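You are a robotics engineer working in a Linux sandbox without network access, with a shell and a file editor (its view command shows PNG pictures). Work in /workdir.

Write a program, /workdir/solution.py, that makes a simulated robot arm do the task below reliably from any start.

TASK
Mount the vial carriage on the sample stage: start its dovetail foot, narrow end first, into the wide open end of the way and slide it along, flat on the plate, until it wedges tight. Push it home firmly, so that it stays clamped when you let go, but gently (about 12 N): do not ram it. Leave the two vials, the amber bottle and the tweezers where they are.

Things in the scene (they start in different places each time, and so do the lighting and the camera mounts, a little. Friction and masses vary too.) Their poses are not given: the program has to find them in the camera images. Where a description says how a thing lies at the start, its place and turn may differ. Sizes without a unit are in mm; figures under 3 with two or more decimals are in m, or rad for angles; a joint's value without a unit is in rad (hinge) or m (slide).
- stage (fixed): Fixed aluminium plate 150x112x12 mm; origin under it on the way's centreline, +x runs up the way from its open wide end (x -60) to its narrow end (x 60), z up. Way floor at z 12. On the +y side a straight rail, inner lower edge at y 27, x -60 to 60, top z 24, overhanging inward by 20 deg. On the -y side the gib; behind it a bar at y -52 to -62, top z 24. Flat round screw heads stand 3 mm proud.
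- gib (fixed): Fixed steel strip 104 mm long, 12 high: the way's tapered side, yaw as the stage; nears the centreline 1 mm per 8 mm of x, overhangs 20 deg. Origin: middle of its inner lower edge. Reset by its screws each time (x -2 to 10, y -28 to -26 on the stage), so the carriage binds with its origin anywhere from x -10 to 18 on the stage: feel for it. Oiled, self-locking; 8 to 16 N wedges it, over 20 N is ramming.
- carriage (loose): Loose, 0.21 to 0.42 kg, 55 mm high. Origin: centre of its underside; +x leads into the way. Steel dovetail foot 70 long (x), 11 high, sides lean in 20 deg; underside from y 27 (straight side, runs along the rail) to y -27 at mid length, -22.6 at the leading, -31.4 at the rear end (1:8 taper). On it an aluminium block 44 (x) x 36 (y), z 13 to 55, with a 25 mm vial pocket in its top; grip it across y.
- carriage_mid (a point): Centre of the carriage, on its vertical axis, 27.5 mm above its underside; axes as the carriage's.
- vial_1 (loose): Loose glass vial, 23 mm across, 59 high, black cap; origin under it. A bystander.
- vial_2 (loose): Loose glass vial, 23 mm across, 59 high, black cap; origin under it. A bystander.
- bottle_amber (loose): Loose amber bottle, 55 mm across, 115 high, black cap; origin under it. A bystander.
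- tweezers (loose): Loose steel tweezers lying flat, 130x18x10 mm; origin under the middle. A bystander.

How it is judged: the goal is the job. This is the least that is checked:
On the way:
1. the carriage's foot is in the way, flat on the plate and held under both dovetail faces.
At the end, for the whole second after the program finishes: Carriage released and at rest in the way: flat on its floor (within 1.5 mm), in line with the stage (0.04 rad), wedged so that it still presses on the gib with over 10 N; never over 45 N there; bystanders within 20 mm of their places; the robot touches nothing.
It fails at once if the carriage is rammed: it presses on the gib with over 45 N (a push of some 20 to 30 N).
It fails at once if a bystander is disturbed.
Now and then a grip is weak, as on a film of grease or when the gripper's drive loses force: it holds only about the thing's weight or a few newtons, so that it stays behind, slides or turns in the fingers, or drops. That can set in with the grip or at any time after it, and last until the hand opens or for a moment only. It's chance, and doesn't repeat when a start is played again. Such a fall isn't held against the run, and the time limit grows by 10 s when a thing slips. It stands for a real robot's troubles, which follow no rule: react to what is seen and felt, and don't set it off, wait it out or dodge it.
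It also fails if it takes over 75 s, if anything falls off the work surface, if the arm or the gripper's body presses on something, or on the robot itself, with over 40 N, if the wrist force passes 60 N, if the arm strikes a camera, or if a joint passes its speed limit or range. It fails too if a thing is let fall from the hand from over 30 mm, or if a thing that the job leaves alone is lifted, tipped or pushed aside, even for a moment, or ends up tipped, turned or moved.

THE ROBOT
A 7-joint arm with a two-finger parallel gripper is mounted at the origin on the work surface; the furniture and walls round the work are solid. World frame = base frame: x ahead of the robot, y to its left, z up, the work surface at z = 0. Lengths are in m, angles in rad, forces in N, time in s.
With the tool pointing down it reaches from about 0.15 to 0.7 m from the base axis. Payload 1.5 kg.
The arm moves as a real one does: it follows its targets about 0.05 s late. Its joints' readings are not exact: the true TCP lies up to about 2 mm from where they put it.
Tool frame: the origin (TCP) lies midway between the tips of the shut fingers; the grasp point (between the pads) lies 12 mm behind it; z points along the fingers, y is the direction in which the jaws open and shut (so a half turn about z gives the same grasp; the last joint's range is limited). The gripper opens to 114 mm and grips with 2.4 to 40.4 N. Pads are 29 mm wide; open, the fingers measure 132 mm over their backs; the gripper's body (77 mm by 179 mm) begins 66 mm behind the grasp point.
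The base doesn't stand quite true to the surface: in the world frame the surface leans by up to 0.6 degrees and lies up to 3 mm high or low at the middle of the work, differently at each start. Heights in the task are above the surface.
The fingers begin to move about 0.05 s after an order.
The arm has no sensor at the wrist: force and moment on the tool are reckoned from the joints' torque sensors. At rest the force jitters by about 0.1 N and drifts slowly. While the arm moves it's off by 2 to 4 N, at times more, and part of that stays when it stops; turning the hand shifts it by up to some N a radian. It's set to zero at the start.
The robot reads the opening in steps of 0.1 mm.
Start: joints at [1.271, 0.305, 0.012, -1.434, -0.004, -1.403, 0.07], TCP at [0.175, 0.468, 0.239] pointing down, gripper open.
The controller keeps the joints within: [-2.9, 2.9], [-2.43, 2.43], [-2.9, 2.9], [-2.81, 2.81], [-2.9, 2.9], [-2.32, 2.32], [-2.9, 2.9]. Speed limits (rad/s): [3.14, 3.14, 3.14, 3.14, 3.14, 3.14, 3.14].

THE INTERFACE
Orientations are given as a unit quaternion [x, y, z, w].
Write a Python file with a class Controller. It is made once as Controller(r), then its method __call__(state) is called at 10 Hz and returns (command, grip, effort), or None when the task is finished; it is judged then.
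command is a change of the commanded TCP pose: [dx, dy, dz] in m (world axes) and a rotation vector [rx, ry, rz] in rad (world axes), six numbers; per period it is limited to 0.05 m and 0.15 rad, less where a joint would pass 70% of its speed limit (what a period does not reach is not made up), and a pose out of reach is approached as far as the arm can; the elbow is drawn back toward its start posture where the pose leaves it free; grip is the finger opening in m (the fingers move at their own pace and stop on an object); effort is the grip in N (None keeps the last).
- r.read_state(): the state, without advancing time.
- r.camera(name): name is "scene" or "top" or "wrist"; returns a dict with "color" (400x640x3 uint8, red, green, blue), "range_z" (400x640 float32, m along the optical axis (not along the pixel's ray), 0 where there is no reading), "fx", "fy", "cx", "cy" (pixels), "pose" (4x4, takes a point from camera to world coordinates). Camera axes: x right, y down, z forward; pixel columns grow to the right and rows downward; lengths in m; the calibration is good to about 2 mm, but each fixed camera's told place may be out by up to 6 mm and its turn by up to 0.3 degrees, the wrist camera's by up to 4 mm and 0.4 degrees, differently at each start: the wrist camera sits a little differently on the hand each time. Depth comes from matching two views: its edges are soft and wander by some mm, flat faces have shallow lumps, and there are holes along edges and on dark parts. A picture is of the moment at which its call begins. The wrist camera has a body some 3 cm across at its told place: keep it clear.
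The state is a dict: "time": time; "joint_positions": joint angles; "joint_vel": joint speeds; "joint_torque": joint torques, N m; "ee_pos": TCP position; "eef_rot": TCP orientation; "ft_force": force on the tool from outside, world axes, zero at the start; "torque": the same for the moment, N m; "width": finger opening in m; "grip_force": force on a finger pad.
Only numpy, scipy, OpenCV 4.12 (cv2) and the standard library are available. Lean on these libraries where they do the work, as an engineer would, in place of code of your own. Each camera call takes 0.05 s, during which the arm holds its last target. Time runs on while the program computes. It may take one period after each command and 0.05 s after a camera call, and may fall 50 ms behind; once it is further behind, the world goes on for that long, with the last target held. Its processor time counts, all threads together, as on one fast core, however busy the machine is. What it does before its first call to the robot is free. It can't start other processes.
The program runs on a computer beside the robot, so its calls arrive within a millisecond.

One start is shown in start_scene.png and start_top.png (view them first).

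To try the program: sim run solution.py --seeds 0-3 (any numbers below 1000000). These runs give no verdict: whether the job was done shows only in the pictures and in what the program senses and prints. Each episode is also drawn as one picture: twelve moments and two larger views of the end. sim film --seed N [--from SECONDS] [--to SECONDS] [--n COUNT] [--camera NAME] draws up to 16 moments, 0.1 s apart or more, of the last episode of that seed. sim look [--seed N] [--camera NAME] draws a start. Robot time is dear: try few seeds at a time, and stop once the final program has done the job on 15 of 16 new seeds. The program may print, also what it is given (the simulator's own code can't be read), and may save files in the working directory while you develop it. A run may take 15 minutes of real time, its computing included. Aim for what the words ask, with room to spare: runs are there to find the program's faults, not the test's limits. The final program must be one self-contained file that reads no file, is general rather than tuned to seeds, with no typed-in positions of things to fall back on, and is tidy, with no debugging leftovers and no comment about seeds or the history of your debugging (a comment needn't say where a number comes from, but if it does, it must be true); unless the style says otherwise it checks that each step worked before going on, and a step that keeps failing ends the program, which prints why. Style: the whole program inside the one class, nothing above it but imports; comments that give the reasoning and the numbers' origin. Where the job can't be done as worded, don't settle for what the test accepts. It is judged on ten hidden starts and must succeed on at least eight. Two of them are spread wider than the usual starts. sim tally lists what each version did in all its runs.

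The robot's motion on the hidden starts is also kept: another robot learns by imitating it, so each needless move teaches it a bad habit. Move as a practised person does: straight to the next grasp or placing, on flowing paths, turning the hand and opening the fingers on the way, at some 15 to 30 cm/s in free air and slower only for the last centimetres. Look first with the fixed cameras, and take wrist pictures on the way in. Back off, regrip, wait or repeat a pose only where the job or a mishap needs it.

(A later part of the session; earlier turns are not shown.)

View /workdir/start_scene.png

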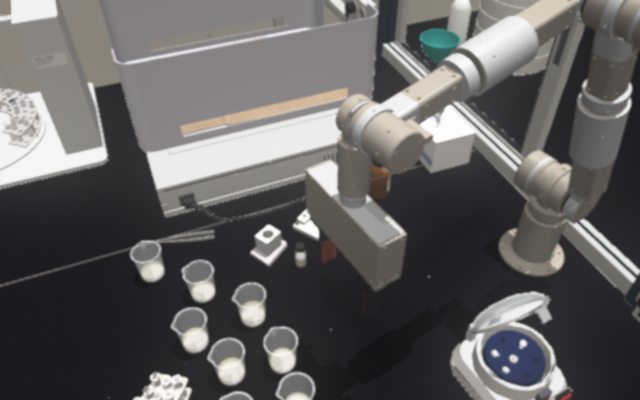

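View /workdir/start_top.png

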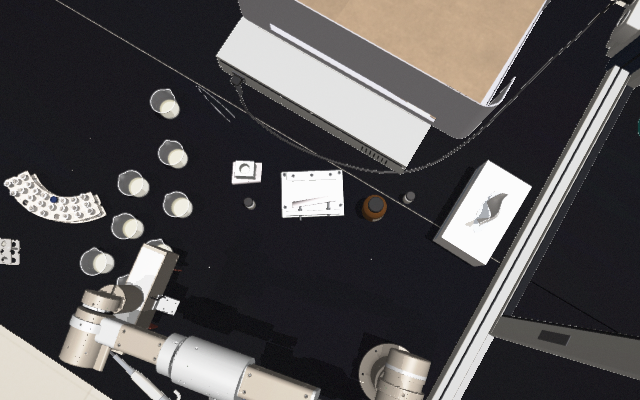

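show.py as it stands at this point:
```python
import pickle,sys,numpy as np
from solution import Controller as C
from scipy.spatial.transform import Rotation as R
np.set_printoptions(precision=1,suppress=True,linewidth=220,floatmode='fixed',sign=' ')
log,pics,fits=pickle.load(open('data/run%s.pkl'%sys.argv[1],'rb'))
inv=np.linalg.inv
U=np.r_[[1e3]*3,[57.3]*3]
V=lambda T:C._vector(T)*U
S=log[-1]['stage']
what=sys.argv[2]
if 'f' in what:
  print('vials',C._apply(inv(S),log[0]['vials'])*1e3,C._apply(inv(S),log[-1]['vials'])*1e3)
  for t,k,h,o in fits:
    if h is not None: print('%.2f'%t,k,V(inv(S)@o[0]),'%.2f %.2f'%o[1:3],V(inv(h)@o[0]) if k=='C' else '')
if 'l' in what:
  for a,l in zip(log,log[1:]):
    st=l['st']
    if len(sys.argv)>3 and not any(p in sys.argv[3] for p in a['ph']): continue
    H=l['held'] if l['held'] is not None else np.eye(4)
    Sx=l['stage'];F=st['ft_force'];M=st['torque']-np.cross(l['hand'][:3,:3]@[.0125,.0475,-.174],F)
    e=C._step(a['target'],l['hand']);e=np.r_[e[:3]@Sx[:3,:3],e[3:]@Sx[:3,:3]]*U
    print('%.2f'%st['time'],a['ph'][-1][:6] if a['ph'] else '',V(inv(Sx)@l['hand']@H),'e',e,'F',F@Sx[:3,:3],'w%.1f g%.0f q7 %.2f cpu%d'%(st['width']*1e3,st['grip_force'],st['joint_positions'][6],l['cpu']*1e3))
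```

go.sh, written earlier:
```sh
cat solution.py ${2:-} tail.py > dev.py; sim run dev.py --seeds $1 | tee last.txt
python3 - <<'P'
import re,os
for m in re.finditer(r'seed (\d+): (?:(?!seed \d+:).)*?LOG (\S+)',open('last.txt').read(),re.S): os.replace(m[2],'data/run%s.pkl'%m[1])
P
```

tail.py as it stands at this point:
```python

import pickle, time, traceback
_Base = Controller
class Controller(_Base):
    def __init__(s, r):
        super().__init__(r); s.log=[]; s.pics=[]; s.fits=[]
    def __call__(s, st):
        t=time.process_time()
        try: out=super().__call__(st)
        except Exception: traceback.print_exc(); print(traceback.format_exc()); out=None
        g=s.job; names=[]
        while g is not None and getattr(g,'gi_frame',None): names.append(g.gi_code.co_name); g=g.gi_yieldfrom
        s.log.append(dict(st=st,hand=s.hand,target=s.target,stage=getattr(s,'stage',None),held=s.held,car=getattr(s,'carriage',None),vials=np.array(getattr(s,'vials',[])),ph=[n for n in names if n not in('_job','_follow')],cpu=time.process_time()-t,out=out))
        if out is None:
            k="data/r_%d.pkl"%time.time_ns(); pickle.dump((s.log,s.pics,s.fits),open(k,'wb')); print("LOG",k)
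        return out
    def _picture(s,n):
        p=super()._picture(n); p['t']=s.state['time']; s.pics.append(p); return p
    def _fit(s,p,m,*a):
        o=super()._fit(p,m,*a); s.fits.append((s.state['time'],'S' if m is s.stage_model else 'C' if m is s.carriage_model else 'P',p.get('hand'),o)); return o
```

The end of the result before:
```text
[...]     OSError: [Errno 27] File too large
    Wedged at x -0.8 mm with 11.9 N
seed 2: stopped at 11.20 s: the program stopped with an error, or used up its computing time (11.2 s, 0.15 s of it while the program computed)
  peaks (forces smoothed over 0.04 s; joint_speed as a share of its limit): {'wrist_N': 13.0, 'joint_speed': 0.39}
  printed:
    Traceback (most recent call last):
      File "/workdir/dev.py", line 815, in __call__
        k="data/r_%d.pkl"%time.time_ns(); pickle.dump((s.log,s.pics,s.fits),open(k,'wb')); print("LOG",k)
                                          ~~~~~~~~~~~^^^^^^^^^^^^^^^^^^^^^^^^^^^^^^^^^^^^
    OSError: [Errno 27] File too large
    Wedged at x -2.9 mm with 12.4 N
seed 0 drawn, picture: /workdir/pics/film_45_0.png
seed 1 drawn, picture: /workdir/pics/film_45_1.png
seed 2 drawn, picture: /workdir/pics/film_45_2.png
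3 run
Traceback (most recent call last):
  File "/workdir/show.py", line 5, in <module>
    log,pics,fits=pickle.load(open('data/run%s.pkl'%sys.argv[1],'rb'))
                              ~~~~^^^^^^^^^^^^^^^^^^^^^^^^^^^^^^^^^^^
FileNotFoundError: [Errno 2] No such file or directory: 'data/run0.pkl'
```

```bash
cd /workdir; rm -f data/r_*; python3 - <<'E'
s=open('tail.py').read()
s=s.replace("p['t']=s.state['time']; s.pics.append(p); return p","s.pics.append(dict(t=s.state['time'],jpg=cv2.imencode('.jpg',p['color'][...,::-1],[1,97])[1],z=(p['range_z']*2e4).clip(0,65535).astype('u2'),pose=p['pose'],**{k:p[k] for k in('fx','fy','cx','cy')})); return p")
s=s.replace("(s.log,s.pics,s.fits)","(s.log,s.pics[-60:],s.fits)")
open('tail.py','w').write(s)
E
cat > pull.py <<'E'

_B0 = Controller
class Controller(_B0):
    def _leave(s):
        yield from super()._leave()
        print('end', (s._vector(np.linalg.inv(s.stage)@s.carriage)*np.r_[[1e3]*3,[57.3]*3]).round(1), 't', s.state['time'])
        yield from s._pulltest()
    def _pulltest(s):
        yield from s._pick()
        for _ in range(3): yield s._command(s.target)
        a=s.stage[:3,0]; x0=s._on_stage(s.hand)[0]; f0=np.mean(s.forces[-2:],0)@a; out=[]
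        for i in range(22):
            yield s._command(s._pose(-.0008*a)@s.target)
            d=x0-s._on_stage(s.hand)[0]; out.append("%.1f/%.1f"%(s.forces[-1]@a-f0,d*1e3))
            if d>.004: break
        print('pull N/mm',' '.join(out))
E
bash go.sh 0-1 pull.py;  python3 show.py 0 fl _carry_land_slide_home_leave | awk '/_pick/{exit}1'
```

```text
seed 0: stopped at 14.03 s: the force at the wrist passed 60 N (14.03 s, 0.13 s of it while the program computed)
  peaks (forces smoothed over 0.04 s; joint_speed as a share of its limit): {'wrist_N': 60.57, 'joint_speed': 0.4}
  printed:
    12.0 s: the carriage has slipped in the fingers
    12.6 s: the carriage lies the other way round
seed 1: ran (15.6 s, 0.15 s of it while the program computed)
  peaks (forces smoothed over 0.04 s; joint_speed as a share of its limit): {'wrist_N': 13.11, 'joint_speed': 0.41}
  printed:
    Wedged at x -1.4 mm with 11.7 N
    end [-1.3 -0.2 12.   0.3  0.1  0.3] t 11.85
    pull N/mm 0.2/-0.0 0.4/-0.0 -0.1/-0.1 0.9/0.2 1.1/1.5 1.0/3.2 1.4/4.5
    LOG data/r_1799222381789577057.pkl
seed 0 drawn, picture: /workdir/pics/film_47_0.png
seed 1 drawn, picture: /workdir/pics/film_47_1.png
2 run
Traceback (most recent call last):
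  File "/workdir/show.py", line 5, in <module>
    log,pics,fits=pickle.load(open('data/run%s.pkl'%sys.argv[1],'rb'))
                              ~~~~^^^^^^^^^^^^^^^^^^^^^^^^^^^^^^^^^^^
FileNotFoundError: [Errno 2] No such file or directory: 'data/run0.pkl'
```

```bash
cd /workdir; python3 show.py 1 fl | awk '!/_carry/' | cut -c1-190 | tail -n +28
```

```text
4.15 C [-137.1   48.7   38.8    0.5   -0.3  -72.8] 0.96 0.92 [  0.5   0.3 -20.8  -0.6  -0.0 179.9]
4.15 S [-0.4 -0.5  0.3  0.3  0.4 -0.4] 0.95 0.84 
4.50 C [-119.2   40.6   38.6    0.4    0.1  -51.7] 0.89 0.92 [  0.6   0.3 -20.8  -0.6   0.3 179.9]
4.50 S [ 0.7 -0.4  0.3  0.3  0.4 -0.3] 0.98 0.77 
4.85 C [-111.2   22.4   38.2    0.2    0.0  -29.3] 0.83 0.92 [  0.7   0.4 -20.8  -0.6   0.3 179.9]
4.85 S [ 0.7  0.0  0.1  0.3  0.4 -0.3] 0.13 0.81 
5.20 C [-106.8    5.4   37.9    0.3    0.6  -11.6] 0.76 0.91 [  0.8   0.4 -20.7  -0.4   0.7 179.9]
5.20 S [ 0.9  0.0  0.3  0.3  0.4 -0.3] 0.22 0.79 
5.55 C [-105.9   -6.5   37.5    0.2    0.2   -1.5] 0.77 0.92 [  0.7   0.4 -20.7  -0.5   0.2 179.9]
5.55 S [ 0.6  0.1  0.5  0.3  0.4 -0.0] 0.42 0.91 
5.70 C [-106.9   -7.4   37.0    0.3    0.5   -0.6] 0.76 0.89 [  0.7   0.4 -20.9  -0.4   0.4 179.9]
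5.70 S [ 0.6  0.2  0.6  0.3  0.3  0.0] 0.49 0.88 
6.05 C [-104.3   -7.6   33.1    0.5    0.4   -0.4] 0.76 0.94 [  0.8   0.5 -20.6  -0.4   0.2 179.9]
6.05 S [ 0.6  0.3  0.3  0.3  0.4 -0.0] 0.45 0.88 
6.50 C [-99.3  -7.8  20.2   0.1   0.4  -0.5] 0.79 0.92 [  0.7   0.5 -20.7  -0.5   0.2 179.9]
6.50 S [ 0.7  0.4 -0.0  0.3  0.4  0.1] 0.58 0.87 
6.95 C [-99.4  -6.7  13.6   0.2   0.5  -0.4] 0.77 0.92 [  0.7   0.5 -20.7  -0.4   0.3 179.9]
6.95 S [ 0.6  0.4  0.0  0.2  0.4  0.0] 0.54 0.92 
7.30 C [-96.2  -5.8  13.0   0.2   0.7  -0.3] 0.77 0.93 [  0.8   0.5 -20.7  -0.5   0.5 179.9]
7.65 C [-77.3  -4.6  12.5   0.3   0.4  -0.5] 0.76 0.90 [  0.8   0.4 -20.6  -0.4   0.2 179.9]
8.00 C [-56.0  -4.1  12.5   0.3   0.7  -0.3] 0.69 0.92 [  0.8   0.5 -20.7  -0.4   0.5 179.9]
8.35 C [-36.0  -1.9  12.6   0.4   1.1  -0.6] 0.38 0.92 [  1.2   0.4 -20.7  -0.4   0.9 179.6]
8.70 C [-19.2  -0.4  12.8   0.4   0.7  -0.3] 0.43 0.91 [  1.1   0.3 -20.5  -0.4   0.5 179.9]
9.05 C [-12.2  -0.5  12.8   0.3   0.8  -0.2] 0.43 0.94 [  1.1   0.4 -20.5  -0.5   0.6 180.0]
9.40 C [-6.1 -0.5 13.0  0.2  1.0 -0.3] 0.43 0.93 [   1.3    0.4  -20.4   -0.5    0.8 -180.0]
9.75 C [-5.2 -0.3 12.7  0.4  1.0 -0.4] 0.43 0.92 [  1.1   0.4 -20.7  -0.3   0.5 179.8]
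10.10 C [-2.9 -0.1 12.6  0.4  0.3 -0.3] 0.46 0.92 [  0.9   0.4 -20.6  -0.4  -0.2 179.8]
10.45 C [-1.4  0.0 12.2  0.4  0.7 -0.3] 0.43 0.92 [  1.0   0.4 -20.8  -0.4   0.2 179.8]
10.60 C [-1.4  0.1 12.4  0.5  0.8 -0.2] 0.43 0.93 [  1.2   0.4 -20.7  -0.4   0.3 179.9]
11.85 S [ 0.1 -0.0  0.0  0.0  0.1 -0.1] 0.96 0.80 
11.85 C [-1.2 -0.2 12.0  0.3  0.2  0.2] 0.65 0.90 [   2.9    0.8  -86.1   -0.6   -0.3 -179.8]
11.85 C [  -1.2   -0.6   12.1   -0.2   -0.0 -179.4] 0.55 0.93 [  2.8   1.2 -86.0   0.7   0.5   0.6]
12.00 S [-0.0  0.0  0.0  0.0  0.0  0.0] 0.97 0.78 
12.00 C [-1.3 -0.3 12.2  0.2 -0.3 -0.6] 0.63 0.92 [  2.9   1.2 -86.7  -0.7  -0.8 179.4]
12.00 C [ -1.4  -0.3  12.3  -0.1   0.2 179.1] 0.56 0.89 [  3.1   1.2 -86.6   0.7   0.7  -1.0]
13.25 C [-0.6  0.1 12.0  0.1 -0.2 -0.9] 0.49 0.94 [ -0.7   0.4 -22.1  -0.2   0.1 179.5]
0.35 _pick [-338.2 -149.9  233.8    0.2    0.1  143.7] e [-2.0 -1.9  1.8  0.0  0.1  0.7] F [-1.2  1.3 -0.7] w111.8 g0 q7 0.07 cpu0
0.45 _pick [-334.3 -143.5  232.1    0.0   -0.2  141.9] e [-4.4 -2.9  5.1  0.3  0.2  1.4] F [-1.5  1.0  1.0] w102.0 g0 q7 0.08 cpu0
0.55 _pick [-324.7 -132.7  227.0   -0.1   -0.2  138.6] e [-4.4 -3.3  7.8  0.4  0.2  1.7] F [-0.9  0.1  0.3] w90.9 g0 q7 0.11 cpu0
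0.65 _pick [-312.8 -119.2  217.5   -0.2   -0.1  134.2] e [-5.0 -4.4  8.3  0.3  0.1  2.1] F [-1.6  0.8  0.3] w79.6 g0 q7 0.15 cpu0
0.75 _pick [-299.2 -103.6  206.0   -0.2   -0.0  128.9] e [-6.0 -5.7  8.5  0.3  0.1  2.5] F [-1.3 -0.1 -1.3] w68.3 g0 q7 0.19 cpu0
0.85 _pick [-284.0  -85.8  193.1   -0.2    0.0  123.0] e [-6.8 -6.8  8.6  0.2  0.0  2.7] F [-0.4 -0.6  0.5] w57.0 g0 q7 0.24 cpu0
0.95 _pick [-267.2  -69.4  177.7   -0.8    0.1  117.1] e [-7.4 -7.6  8.5  0.1  0.0  2.9] F [-1.5 -0.8  0.3] w52.6 g0 q7 0.29 cpu36
1.10 _pick [-248.0  -49.4  164.3   -0.9    0.3  109.8] e [-5.2 -8.1  8.8 -0.1 -0.2  2.1] F [-0.0 -1.0  0.0] w52.0 g0 q7 0.35 cpu0
1.20 _pick [-236.2  -30.6  149.7   -0.7   -0.0  104.3] e [-10.1  -9.3   7.4   0.0   0.1   3.0] F [-0.7 -1.2  0.6] w52.0 g0 q7 0.39 cpu0
1.30 _pick [-216.5  -10.5  135.4   -0.9    0.0   98.2] e [-6.1 -8.0  5.8 -0.1 -0.1  3.0] F [-1.5 -1.1  1.3] w52.0 g0 q7 0.44 cpu0
1.40 _pick [-199.3    6.2  122.5   -1.1    0.2   92.2] e [-3.1 -8.3  4.2 -0.3 -0.2  2.4] F [ 0.7 -1.5 -0.5] w52.0 g0 q7 0.49 cpu0
1.50 _pick [-187.2   21.8  112.1   -1.1    0.1   87.1] e [-2.9 -6.9  3.4 -0.2 -0.2  1.9] F [-1.3 -1.2 -0.5] w52.0 g0 q7 0.53 cpu0
1.60 _pick [-177.0   34.1  101.8   -1.4   -0.0   83.0] e [-2.0 -5.2  4.0 -0.2 -0.1  1.2] F [-0.3 -1.5  0.5] w52.0 g0 q7 0.57 cpu40
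1.75 _pick [-171.7   41.3   92.6   -1.5    0.2   80.8] e [-2.3 -4.7  5.4 -0.1 -0.3  1.3] F [ 0.7 -2.0  0.4] w52.0 g0 q7 0.59 cpu0
1.85 _pick [-169.1   47.8   82.5   -1.2    0.3   79.1] e [-1.4 -0.1  5.3  0.1 -0.1  0.2] F [-1.9 -1.9 -0.3] w52.0 g0 q7 0.61 cpu0
1.95 _pick [-167.2   53.5   73.2   -1.0   -0.1   78.7] e [ 0.3  5.6  6.3  0.7  0.0 -0.2] F [-1.0  0.4  0.2] w52.0 g0 q7 0.61 cpu0
2.05 _pick [-169.3   50.0   61.5   -1.0    0.5   78.9] e [-2.0  2.0  5.8  0.2  0.0  0.2] F [-0.1 -1.2 -0.6] w52.0 g0 q7 0.60 cpu0
2.15 _pick [-171.5   47.7   49.5   -1.0    0.7   79.2] e [-4.5 -0.2  4.8  0.0  0.1  0.4] F [-2.7 -2.1 -0.5] w52.0 g0 q7 0.60 cpu0
2.25 _pick [-169.4   48.0   38.8   -1.1    0.7   79.2] e [-2.6  0.1  4.1  0.0 -0.0  0.4] F [-2.7 -0.3  0.4] w52.0 g0 q7 0.60 cpu0
2.35 _pick [-167.8   47.9   29.8   -1.1    0.8   79.0] e [-1.2  0.0  3.1 -0.0 -0.1  0.3] F [-1.2 -0.4 -0.6] w52.0 g0 q7 0.61 cpu0
2.45 _pick [-166.9   47.8   23.3   -1.2    0.8   78.9] e [-0.3 -0.1  1.8 -0.1 -0.1  0.2] F [-1.4 -1.5 -0.4] w52.0 g0 q7 0.61 cpu0
2.55 _pick [-166.4   47.7   20.3   -1.2    0.9   78.9] e [ 0.1 -0.1  0.3 -0.1 -0.1  0.1] F [-1.4 -2.2  0.1] w52.0 g0 q7 0.61 cpu0
2.65 _pick [-166.2   48.1   19.5   -1.2    0.9   78.8] e [ 0.3  0.2 -0.5 -0.0 -0.1  0.1] F [-1.6 -1.9  0.2] w49.6 g0 q7 0.61 cpu0
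2.75 _pick [-166.1   47.9   18.9   -1.2    0.9   78.8] e [ 0.4  0.0 -1.2 -0.1 -0.1  0.1] F [-1.7 -1.8 -0.9] w39.8 g0 q7 0.62 cpu0
2.85 _pick [-166.0   47.9   -2.4    0.8   -0.8 -101.3] e [ 0.3  0.0 -1.4 -0.2 -0.1  0.1] F [-2.8 -2.3  2.9] w35.9 g35 q7 0.62 cpu38
5.85 _land [-107.5   -7.6   35.1    0.1    0.0   -0.1] e [-0.8 -0.8  0.6  0.1  0.0 -0.1] F [-0.7  1.6 -2.9] w35.9 g35 q7 -1.04 cpu0
5.95 _land [-106.4   -7.2   34.3    0.2    0.0   -0.1] e [-1.0 -0.4  2.1  0.2  0.0 -0.1] F [-2.6  1.2 -2.7] w35.9 g35 q7 -1.05 cpu0
6.05 _land [-104.9   -7.3   31.6    0.2    0.0   -0.1] e [-1.1 -0.5  1.9  0.2  0.0 -0.1] F [-1.1  3.0 -2.3] w35.9 g35 q7 -1.05 cpu37
6.20 _land [-103.4   -7.4   27.7    0.1    0.0   -0.1] e [-1.1 -0.6  0.7  0.1  0.0 -0.1] F [-3.0  0.7 -2.8] w35.9 g35 q7 -1.06 cpu0
6.30 _land [-101.9   -7.5   24.4   -0.0    0.0   -0.1] e [-1.2 -0.6  0.1 -0.0  0.0 -0.1] F [-3.0  1.4 -3.5] w35.9 g35 q7 -1.07 cpu0
6.40 _land [-100.0   -8.2   21.4   -0.2   -0.1   -0.1] e [-0.0 -1.5 -0.2 -0.2 -0.1 -0.1] F [-2.1  0.6 -2.1] w35.9 g35 q7 -1.07 cpu0
6.50 _land [-99.8  -7.5  18.9  -0.1  -0.1  -0.1] e [ 0.1 -1.1 -0.2 -0.1 -0.1 -0.1] F [-0.4  3.2 -2.8] w35.9 g35 q7 -1.07 cpu32
6.65 _land [-100.2   -7.1   16.6   -0.1   -0.0   -0.1] e [-0.2 -0.9 -0.2 -0.1 -0.0 -0.1] F [-2.6  3.6 -2.3] w35.9 g35 q7 -1.08 cpu0
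6.75 _land [-100.1   -6.8   14.8   -0.1   -0.0   -0.1] e [-0.1 -0.8 -0.2 -0.1 -0.0 -0.1] F [-1.2  1.7 -2.9] w35.9 g35 q7 -1.08 cpu0
6.85 _land [-100.0   -6.5   13.3   -0.1   -0.0   -0.1] e [-0.1 -0.7 -0.3 -0.1 -0.0 -0.1] F [-2.8  2.7 -3.2] w35.9 g35 q7 -1.08 cpu0
6.95 _land [-99.9  -6.5  12.3  -0.1  -0.0  -0.0] e [ 0.1 -0.8 -0.5 -0.1 -0.0 -0.0] F [-2.1  3.2 -2.3] w35.9 g35 q7 -1.09 cpu27
7.10 _land [-99.7  -6.7  11.7  -0.1  -0.0  -0.0] e [ 0.3 -1.0 -0.8 -0.1 -0.0 -0.0] F [-0.9  3.0 -2.3] w35.9 g35 q7 -1.09 cpu0
7.20 _slide [-99.1  -6.7  11.6  -0.1  -0.0  -0.0] e [-1.1 -1.1 -0.9 -0.1 -0.0 -0.0] F [-0.9  1.6 -2.5] w35.9 g35 q7 -1.09 cpu0
7.30 _slide [-96.7  -5.5  11.7   0.0   0.0   0.0] e [-2.7 -0.3 -0.8 -0.1 -0.0  0.0] F [-2.0  1.4 -3.3] w35.9 g35 q7 -1.10 cpu12
7.45 _slide [-92.6  -5.3  11.1  -0.0   0.1   0.1] e [-4.6 -0.4 -1.4 -0.1  0.0  0.1] F [-4.4  0.4 -0.8] w35.9 g35 q7 -1.12 cpu0
7.55 _slide [-86.1  -4.2  11.1   0.1   0.0  -0.2] e [-5.1  0.2 -1.4 -0.0  0.0 -0.2] F [-2.1  2.0 -0.2] w35.9 g35 q7 -1.13 cpu0
7.65 _slide [-77.7  -4.3  11.2  -0.0  -0.1  -0.2] e [-3.8 -0.3 -1.3 -0.1 -0.0 -0.2] F [-1.1  2.2 -0.4] w35.9 g35 q7 -1.15 cpu17
7.80 _slide [-68.7  -3.4  11.3   0.0  -0.0  -0.4] e [-1.7  0.1 -1.2 -0.1 -0.0 -0.4] F [-2.1  2.5 -1.1] w35.9 g35 q7 -1.17 cpu0
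7.90 _slide [-64.3  -4.0  11.4  -0.0   0.1  -0.0] e [-4.3 -0.9 -0.8 -0.1  0.0 -0.0] F [-3.3  1.8 -0.8] w35.9 g35 q7 -1.19 cpu0
8.00 _slide [-56.5  -3.6  11.4  -0.0  -0.0  -0.0] e [-3.5 -0.9 -0.6 -0.1 -0.0 -0.0] F [-1.9  2.5 -1.0] w35.9 g35 q7 -1.20 cpu12
8.15 _slide [-47.8  -2.1  11.6   0.1  -0.0  -0.2] e [-1.8  0.1 -0.2 -0.0 -0.0 -0.2] F [-3.5  3.0  0.4] w35.9 g35 q7 -1.22 cpu0
8.25 _slide [-44.1  -2.3  11.7   0.1   0.1   0.0] e [-5.1 -0.5  0.0  0.0  0.1  0.0] F [-5.7  0.4  1.4] w35.9 g35 q7 -1.24 cpu0
8.35 _slide [-36.1  -1.4  11.7   0.1  -0.0   0.1] e [-4.1 -0.1  0.2  0.1  0.0  0.1] F [-2.3  0.2  1.6] w35.9 g35 q7 -1.26 cpu11
8.50 _slide [-28.3  -0.6  11.7   0.1  -0.0  -0.1] e [-2.8  0.4  0.3  0.1 -0.0 -0.1] F [-2.5  2.2  3.9] w35.9 g35 q7 -1.28 cpu0
8.60 _slide [-24.3  -0.2  11.8   0.1   0.0   0.1] e [-3.4  0.4  0.4  0.1  0.0  0.1] F [-4.3  2.2  4.1] w35.9 g35 q7 -1.29 cpu0
8.70 _slide [-19.4   0.0  11.8   0.1  -0.0  -0.0] e [-2.0  0.4  0.4  0.1  0.0 -0.0] F [-2.5  1.7  4.5] w35.9 g35 q7 -1.30 cpu12
8.85 _slide [-17.0   0.1  11.8   0.0   0.1  -0.0] e [-2.0  0.4  0.4  0.1  0.1 -0.0] F [-5.1  2.2  6.3] w35.9 g35 q7 -1.31 cpu1
8.95 _slide [-14.7   0.2  11.9   0.0   0.0   0.0] e [-1.7  0.3  0.3  0.1  0.1  0.0] F [-3.8  1.7  3.2] w35.9 g35 q7 -1.32 cpu1
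9.05 _slide [-12.4   0.1  11.9  -0.0  -0.0  -0.0] e [-1.4  0.2  0.4  0.1  0.0 -0.0] F [-3.2  3.2  3.8] w35.9 g35 q7 -1.32 cpu10
9.20 _slide [-10.4   0.1  11.9  -0.0   0.0  -0.0] e [-1.4  0.1  0.4  0.1  0.0 -0.0] F [-2.9  2.2  5.4] w35.9 g35 q7 -1.33 cpu0
9.30 _slide [-8.1  0.1 11.9 -0.0 -0.0 -0.0] e [-1.1  0.1  0.3  0.1  0.0 -0.0] F [-4.8  2.4  3.9] w35.9 g35 q7 -1.33 cpu0
9.40 _slide [-6.1  0.2 11.9 -0.0 -0.0 -0.1] e [-1.1  0.2  0.3  0.1  0.0 -0.1] F [-4.0  1.7  4.4] w35.9 g35 q7 -1.34 cpu10
9.55 _slide [-5.5  0.2 11.9 -0.0  0.1 -0.1] e [-2.5  0.2  0.3  0.0  0.1 -0.1] F [-5.2  2.4  6.4] w35.9 g35 q7 -1.34 cpu0
9.65 _slide [-5.4  0.3 11.9 -0.0  0.2 -0.0] e [-4.4  0.3  0.2  0.0  0.3 -0.0] F [-7.0  2.3  7.9] w35.9 g35 q7 -1.35 cpu0
9.75 _slide [-5.4  0.3 11.9 -0.0  0.3  0.0] e [-6.3  0.3 -0.0  0.0  0.4  0.0] F [-9.2  2.0  8.5] w35.9 g35 q7 -1.35 cpu10
9.90 _slide [-5.2  0.4 11.9  0.0  0.3  0.1] e [-8.1  0.4 -0.3  0.1  0.6  0.1] F [-10.8   0.4   7.5] w35.9 g35 q7 -1.36 cpu0
10.00 _slide [-4.1  0.5 11.8  0.1  0.3  0.2] e [-8.8  0.4 -0.5  0.1  0.7  0.2] F [-10.0   1.1   5.2] w35.9 g35 q7 -1.36 cpu0
10.10 _slide [-3.3  0.5 11.8  0.1  0.3  0.2] e [-10.0   0.5  -0.7   0.1   0.8   0.2] F [-10.5   1.6   5.5] w35.9 g35 q7 -1.36 cpu16
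10.25 _slide [-2.8  0.6 11.7  0.1  0.3  0.2] e [-11.5   0.5  -0.8   0.2   0.9   0.2] F [-11.2   1.8   4.9] w35.9 g35 q7 -1.36 cpu0
10.35 _slide [-2.4  0.6 11.7  0.1  0.3  0.2] e [-13.1   0.5  -0.9   0.3   1.0   0.2] F [-12.1   1.9   4.1] w35.9 g35 q7 -1.37 cpu0
10.45 _slide [-1.6  0.6 11.7  0.1  0.3  0.2] e [-14.1   0.6  -0.9   0.3   1.1   0.2] F [-13.5   2.6   1.5] w35.9 g35 q7 -1.37 cpu12
10.60 _slide [-1.4  0.6 11.7  0.1  0.3  0.2] e [-15.0   0.6  -0.8   0.4   1.2   0.2] F [-15.0   3.7   1.0] w35.9 g35 q7 -1.37 cpu11
10.75 _relax [-1.2  0.6 11.7  0.1  0.3  0.2] e [-11.7   0.4  -0.6   0.3   0.9   0.1] F [-14.2   3.3   1.6] w35.9 g35 q7 -1.37 cpu0
10.85 _relax [-1.3  0.7 11.6  0.1  0.4  0.2] e [-6.0  0.2 -0.2  0.1  0.4  0.0] F [-10.9   3.1   3.9] w35.9 g35 q7 -1.37 cpu0
10.95 _relax [  -0.9    0.7   32.7   -0.6   -0.3 -179.7] e [-3.0 -0.0 -0.1  0.0  0.2 -0.0] F [-7.8  3.7  4.5] w35.9 g35 q7 -1.38 cpu0
11.05 _open [   0.9    1.3   32.1   -0.7   -0.2 -179.4] e [-1.2  0.7 -0.7  0.2  0.1  0.3] F [-2.3  3.3 -0.6] w38.4 g0 q7 -1.38 cpu0
11.15 _open [   5.6   -0.5   32.3   -0.4    0.0 -179.9] e [ 3.5 -1.2 -0.5 -0.2 -0.1 -0.2] F [ 0.7  2.7 -0.0] w47.9 g0 q7 -1.38 cpu0
11.25 _rise [  5.1  -0.5  32.5  -0.4   0.0 179.9] e [ 3.0 -1.2 -4.9 -0.1 -0.1 -0.4] F [-0.5  1.9 -0.9] w51.5 g0 q7 -1.38 cpu0
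11.35 _rise [   4.8   -4.3   39.6    0.3    0.1 -180.0] e [ 2.7 -4.8 -9.5 -0.8 -0.2 -0.3] F [-0.7  2.4 -2.1] w51.9 g0 q7 -1.38 cpu0
11.45 _rise [   3.4   -2.1   54.2   -0.1    0.0 -180.0] e [  1.3  -2.5 -10.1  -0.5  -0.1  -0.2] F [-0.9  3.2  0.4] w52.0 g0 q7 -1.38 cpu0
11.55 _rise [   2.0   -1.0   70.5   -0.3   -0.1 -179.8] e [-0.2 -1.2 -9.3 -0.2  0.0 -0.1] F [-2.2  2.8 -0.0] w52.0 g0 q7 -1.38 cpu0
11.65 _rise [   0.7   -1.3   84.9   -0.3   -0.1 -179.7] e [-1.5 -1.5 -7.1 -0.2  0.0  0.1] F [-0.3  2.5 -0.6] w52.0 g0 q7 -1.38 cpu0
11.75 _rise [   0.8   -0.5   94.4   -0.5   -0.1 -179.6] e [-1.4 -0.6 -3.3 -0.1  0.0  0.1] F [-2.6  2.5 -1.4] w52.0 g0 q7 -1.38 cpu0
11.85 _rise [   2.2   -0.6   98.1   -0.8   -0.4 -179.9] e [-1.2  0.2  0.1  0.0  0.0  0.1] F [ 0.2  1.4  0.6] w52.0 g0 q7 -1.38 cpu48
12.00 _pick [   2.4   -0.4   98.9   -0.9   -0.5 -179.9] e [-0.1  0.4  0.1  0.1  0.0  0.0] F [-0.2  1.9 -0.7] w52.0 g0 q7 -1.38 cpu37
12.15 _pick [  1.2   0.5 100.7  -0.9  -0.3 180.0] e [ 1.1  1.2  2.3  0.4  0.2  0.0] F [-0.4  2.2 -0.3] w52.0 g0 q7 -1.37 cpu0
12.25 _pick [ -0.7   2.0  99.1  -0.9  -0.1 179.8] e [ 0.4  2.7  6.2  0.6  0.2  0.0] F [-0.5  2.0  0.2] w52.0 g0 q7 -1.36 cpu0
12.35 _pick [ -3.7   4.6  91.5  -1.1  -0.1 179.9] e [-2.6  5.2  8.7  0.9  0.2  0.2] F [-0.6  1.4  0.1] w52.0 g0 q7 -1.35 cpu0
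12.45 _pick [ -3.2   2.6  79.1  -0.7   0.1 179.9] e [-2.0  3.2  7.4  0.5  0.1  0.3] F [-2.2  3.0 -0.3] w52.0 g0 q7 -1.35 cpu0
12.55 _pick [ -1.9  -0.4  66.3  -0.2   0.3 179.7] e [-0.7  0.1  5.7 -0.0 -0.0  0.2] F [-0.4  2.7  0.4] w52.0 g0 q7 -1.35 cpu0
12.65 _pick [ -1.5  -0.3  55.0  -0.2   0.3 179.6] e [-0.2  0.2  4.6 -0.0 -0.1  0.1] F [-2.1  1.6  0.8] w52.0 g0 q7 -1.35 cpu0
12.75 _pick [ -1.3  -0.7  45.5  -0.1   0.3 179.6] e [ 0.0 -0.3  3.5 -0.1 -0.0  0.1] F [-2.0  0.3  0.2] w52.0 g0 q7 -1.35 cpu0
12.85 _pick [ -1.3  -0.9  38.5  -0.1   0.3 179.5] e [ 0.1 -0.5  2.2 -0.1 -0.0  0.0] F [-2.2  3.1  0.2] w52.0 g0 q7 -1.35 cpu1
12.95 _pick [ -1.3  -1.0  34.8  -0.1   0.3 179.4] e [ 0.1 -0.6  0.6 -0.1 -0.0 -0.0] F [-1.3  2.2  0.2] w52.0 g0 q7 -1.35 cpu0
13.05 _pick [ -1.3  -0.6  34.1  -0.1   0.3 179.4] e [ 0.1 -0.2 -0.2 -0.0 -0.0 -0.0] F [-0.3  2.0  1.2] w49.6 g0 q7 -1.35 cpu0
13.15 _pick [ -1.3  -0.6  34.1  -0.1   0.3 179.4] e [ 0.1 -0.2 -0.2 -0.0 -0.0 -0.1] F [-0.2  1.8  1.0] w39.8 g0 q7 -1.35 cpu0
13.25 _pick [-0.6  0.1 12.0  0.1 -0.2 -0.9] e [-0.0  0.8 -0.1  0.1  0.0  0.1] F [-2.0  1.7  1.4] w35.9 g35 q7 -1.35 cpu13
13.40 _pullt [-0.6  0.1 12.0  0.1 -0.2 -0.9] e [-0.0  0.8 -0.1  0.2  0.0  0.1] F [-1.6  1.9  0.8] w35.9 g35 q7 -1.35 cpu0
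13.50 _pullt [-0.6  0.0 12.0  0.1 -0.2 -1.0] e [-0.0  0.7 -0.1  0.2  0.0  0.1] F [-2.1  2.5  0.8] w35.9 g35 q7 -1.35 cpu0
13.60 _pullt [-0.6 -0.2 12.0  0.1 -0.2 -1.0] e [-0.1  0.5 -0.1  0.1  0.0  0.1] F [-1.6  3.3 -0.8] w35.9 g35 q7 -1.35 cpu0
13.70 _pullt [-0.6 -0.2 12.0  0.1 -0.2 -1.0] e [ 0.7  0.5 -0.1  0.1  0.0  0.1] F [-1.6  3.9  0.2] w35.9 g35 q7 -1.35 cpu0
13.80 _pullt [-0.6 -0.2 12.0  0.1 -0.2 -1.1] e [ 1.6  0.5 -0.2  0.1  0.0 -0.0] F [-1.5  5.1 -0.1] w35.9 g35 q7 -1.35 cpu0
13.90 _pullt [-0.6 -0.2 12.0  0.1 -0.2 -1.1] e [ 2.4  0.6 -0.1  0.1 -0.0 -0.1] F [-2.0  4.9 -0.8] w35.9 g35 q7 -1.35 cpu0
14.00 _pullt [-0.8 -0.2 12.0  0.1 -0.4 -1.0] e [ 2.9  0.5 -0.1  0.1 -0.2 -0.0] F [-1.0  5.2 -0.5] w35.9 g35 q7 -1.35 cpu0
14.10 _pullt [-2.1 -0.4 12.0  0.0 -0.4 -1.0] e [ 2.4  0.3 -0.1  0.1 -0.2  0.0] F [-0.8  4.6 -0.7] w35.9 g35 q7 -1.34 cpu0
14.20 _pullt [-3.8 -0.6 11.9 -0.0 -0.3 -1.0] e [ 1.5  0.1 -0.2  0.0 -0.1  0.0] F [-0.9  6.0 -0.6] w35.9 g35 q7 -1.34 cpu0
14.30 _pullt [-5.2 -0.8 11.9 -0.0 -0.3 -1.0] e [ 1.0 -0.0 -0.2 -0.0 -0.1  0.0] F [-0.5  3.8 -1.5] w35.9 g35 q7 -1.34 cpu0
```

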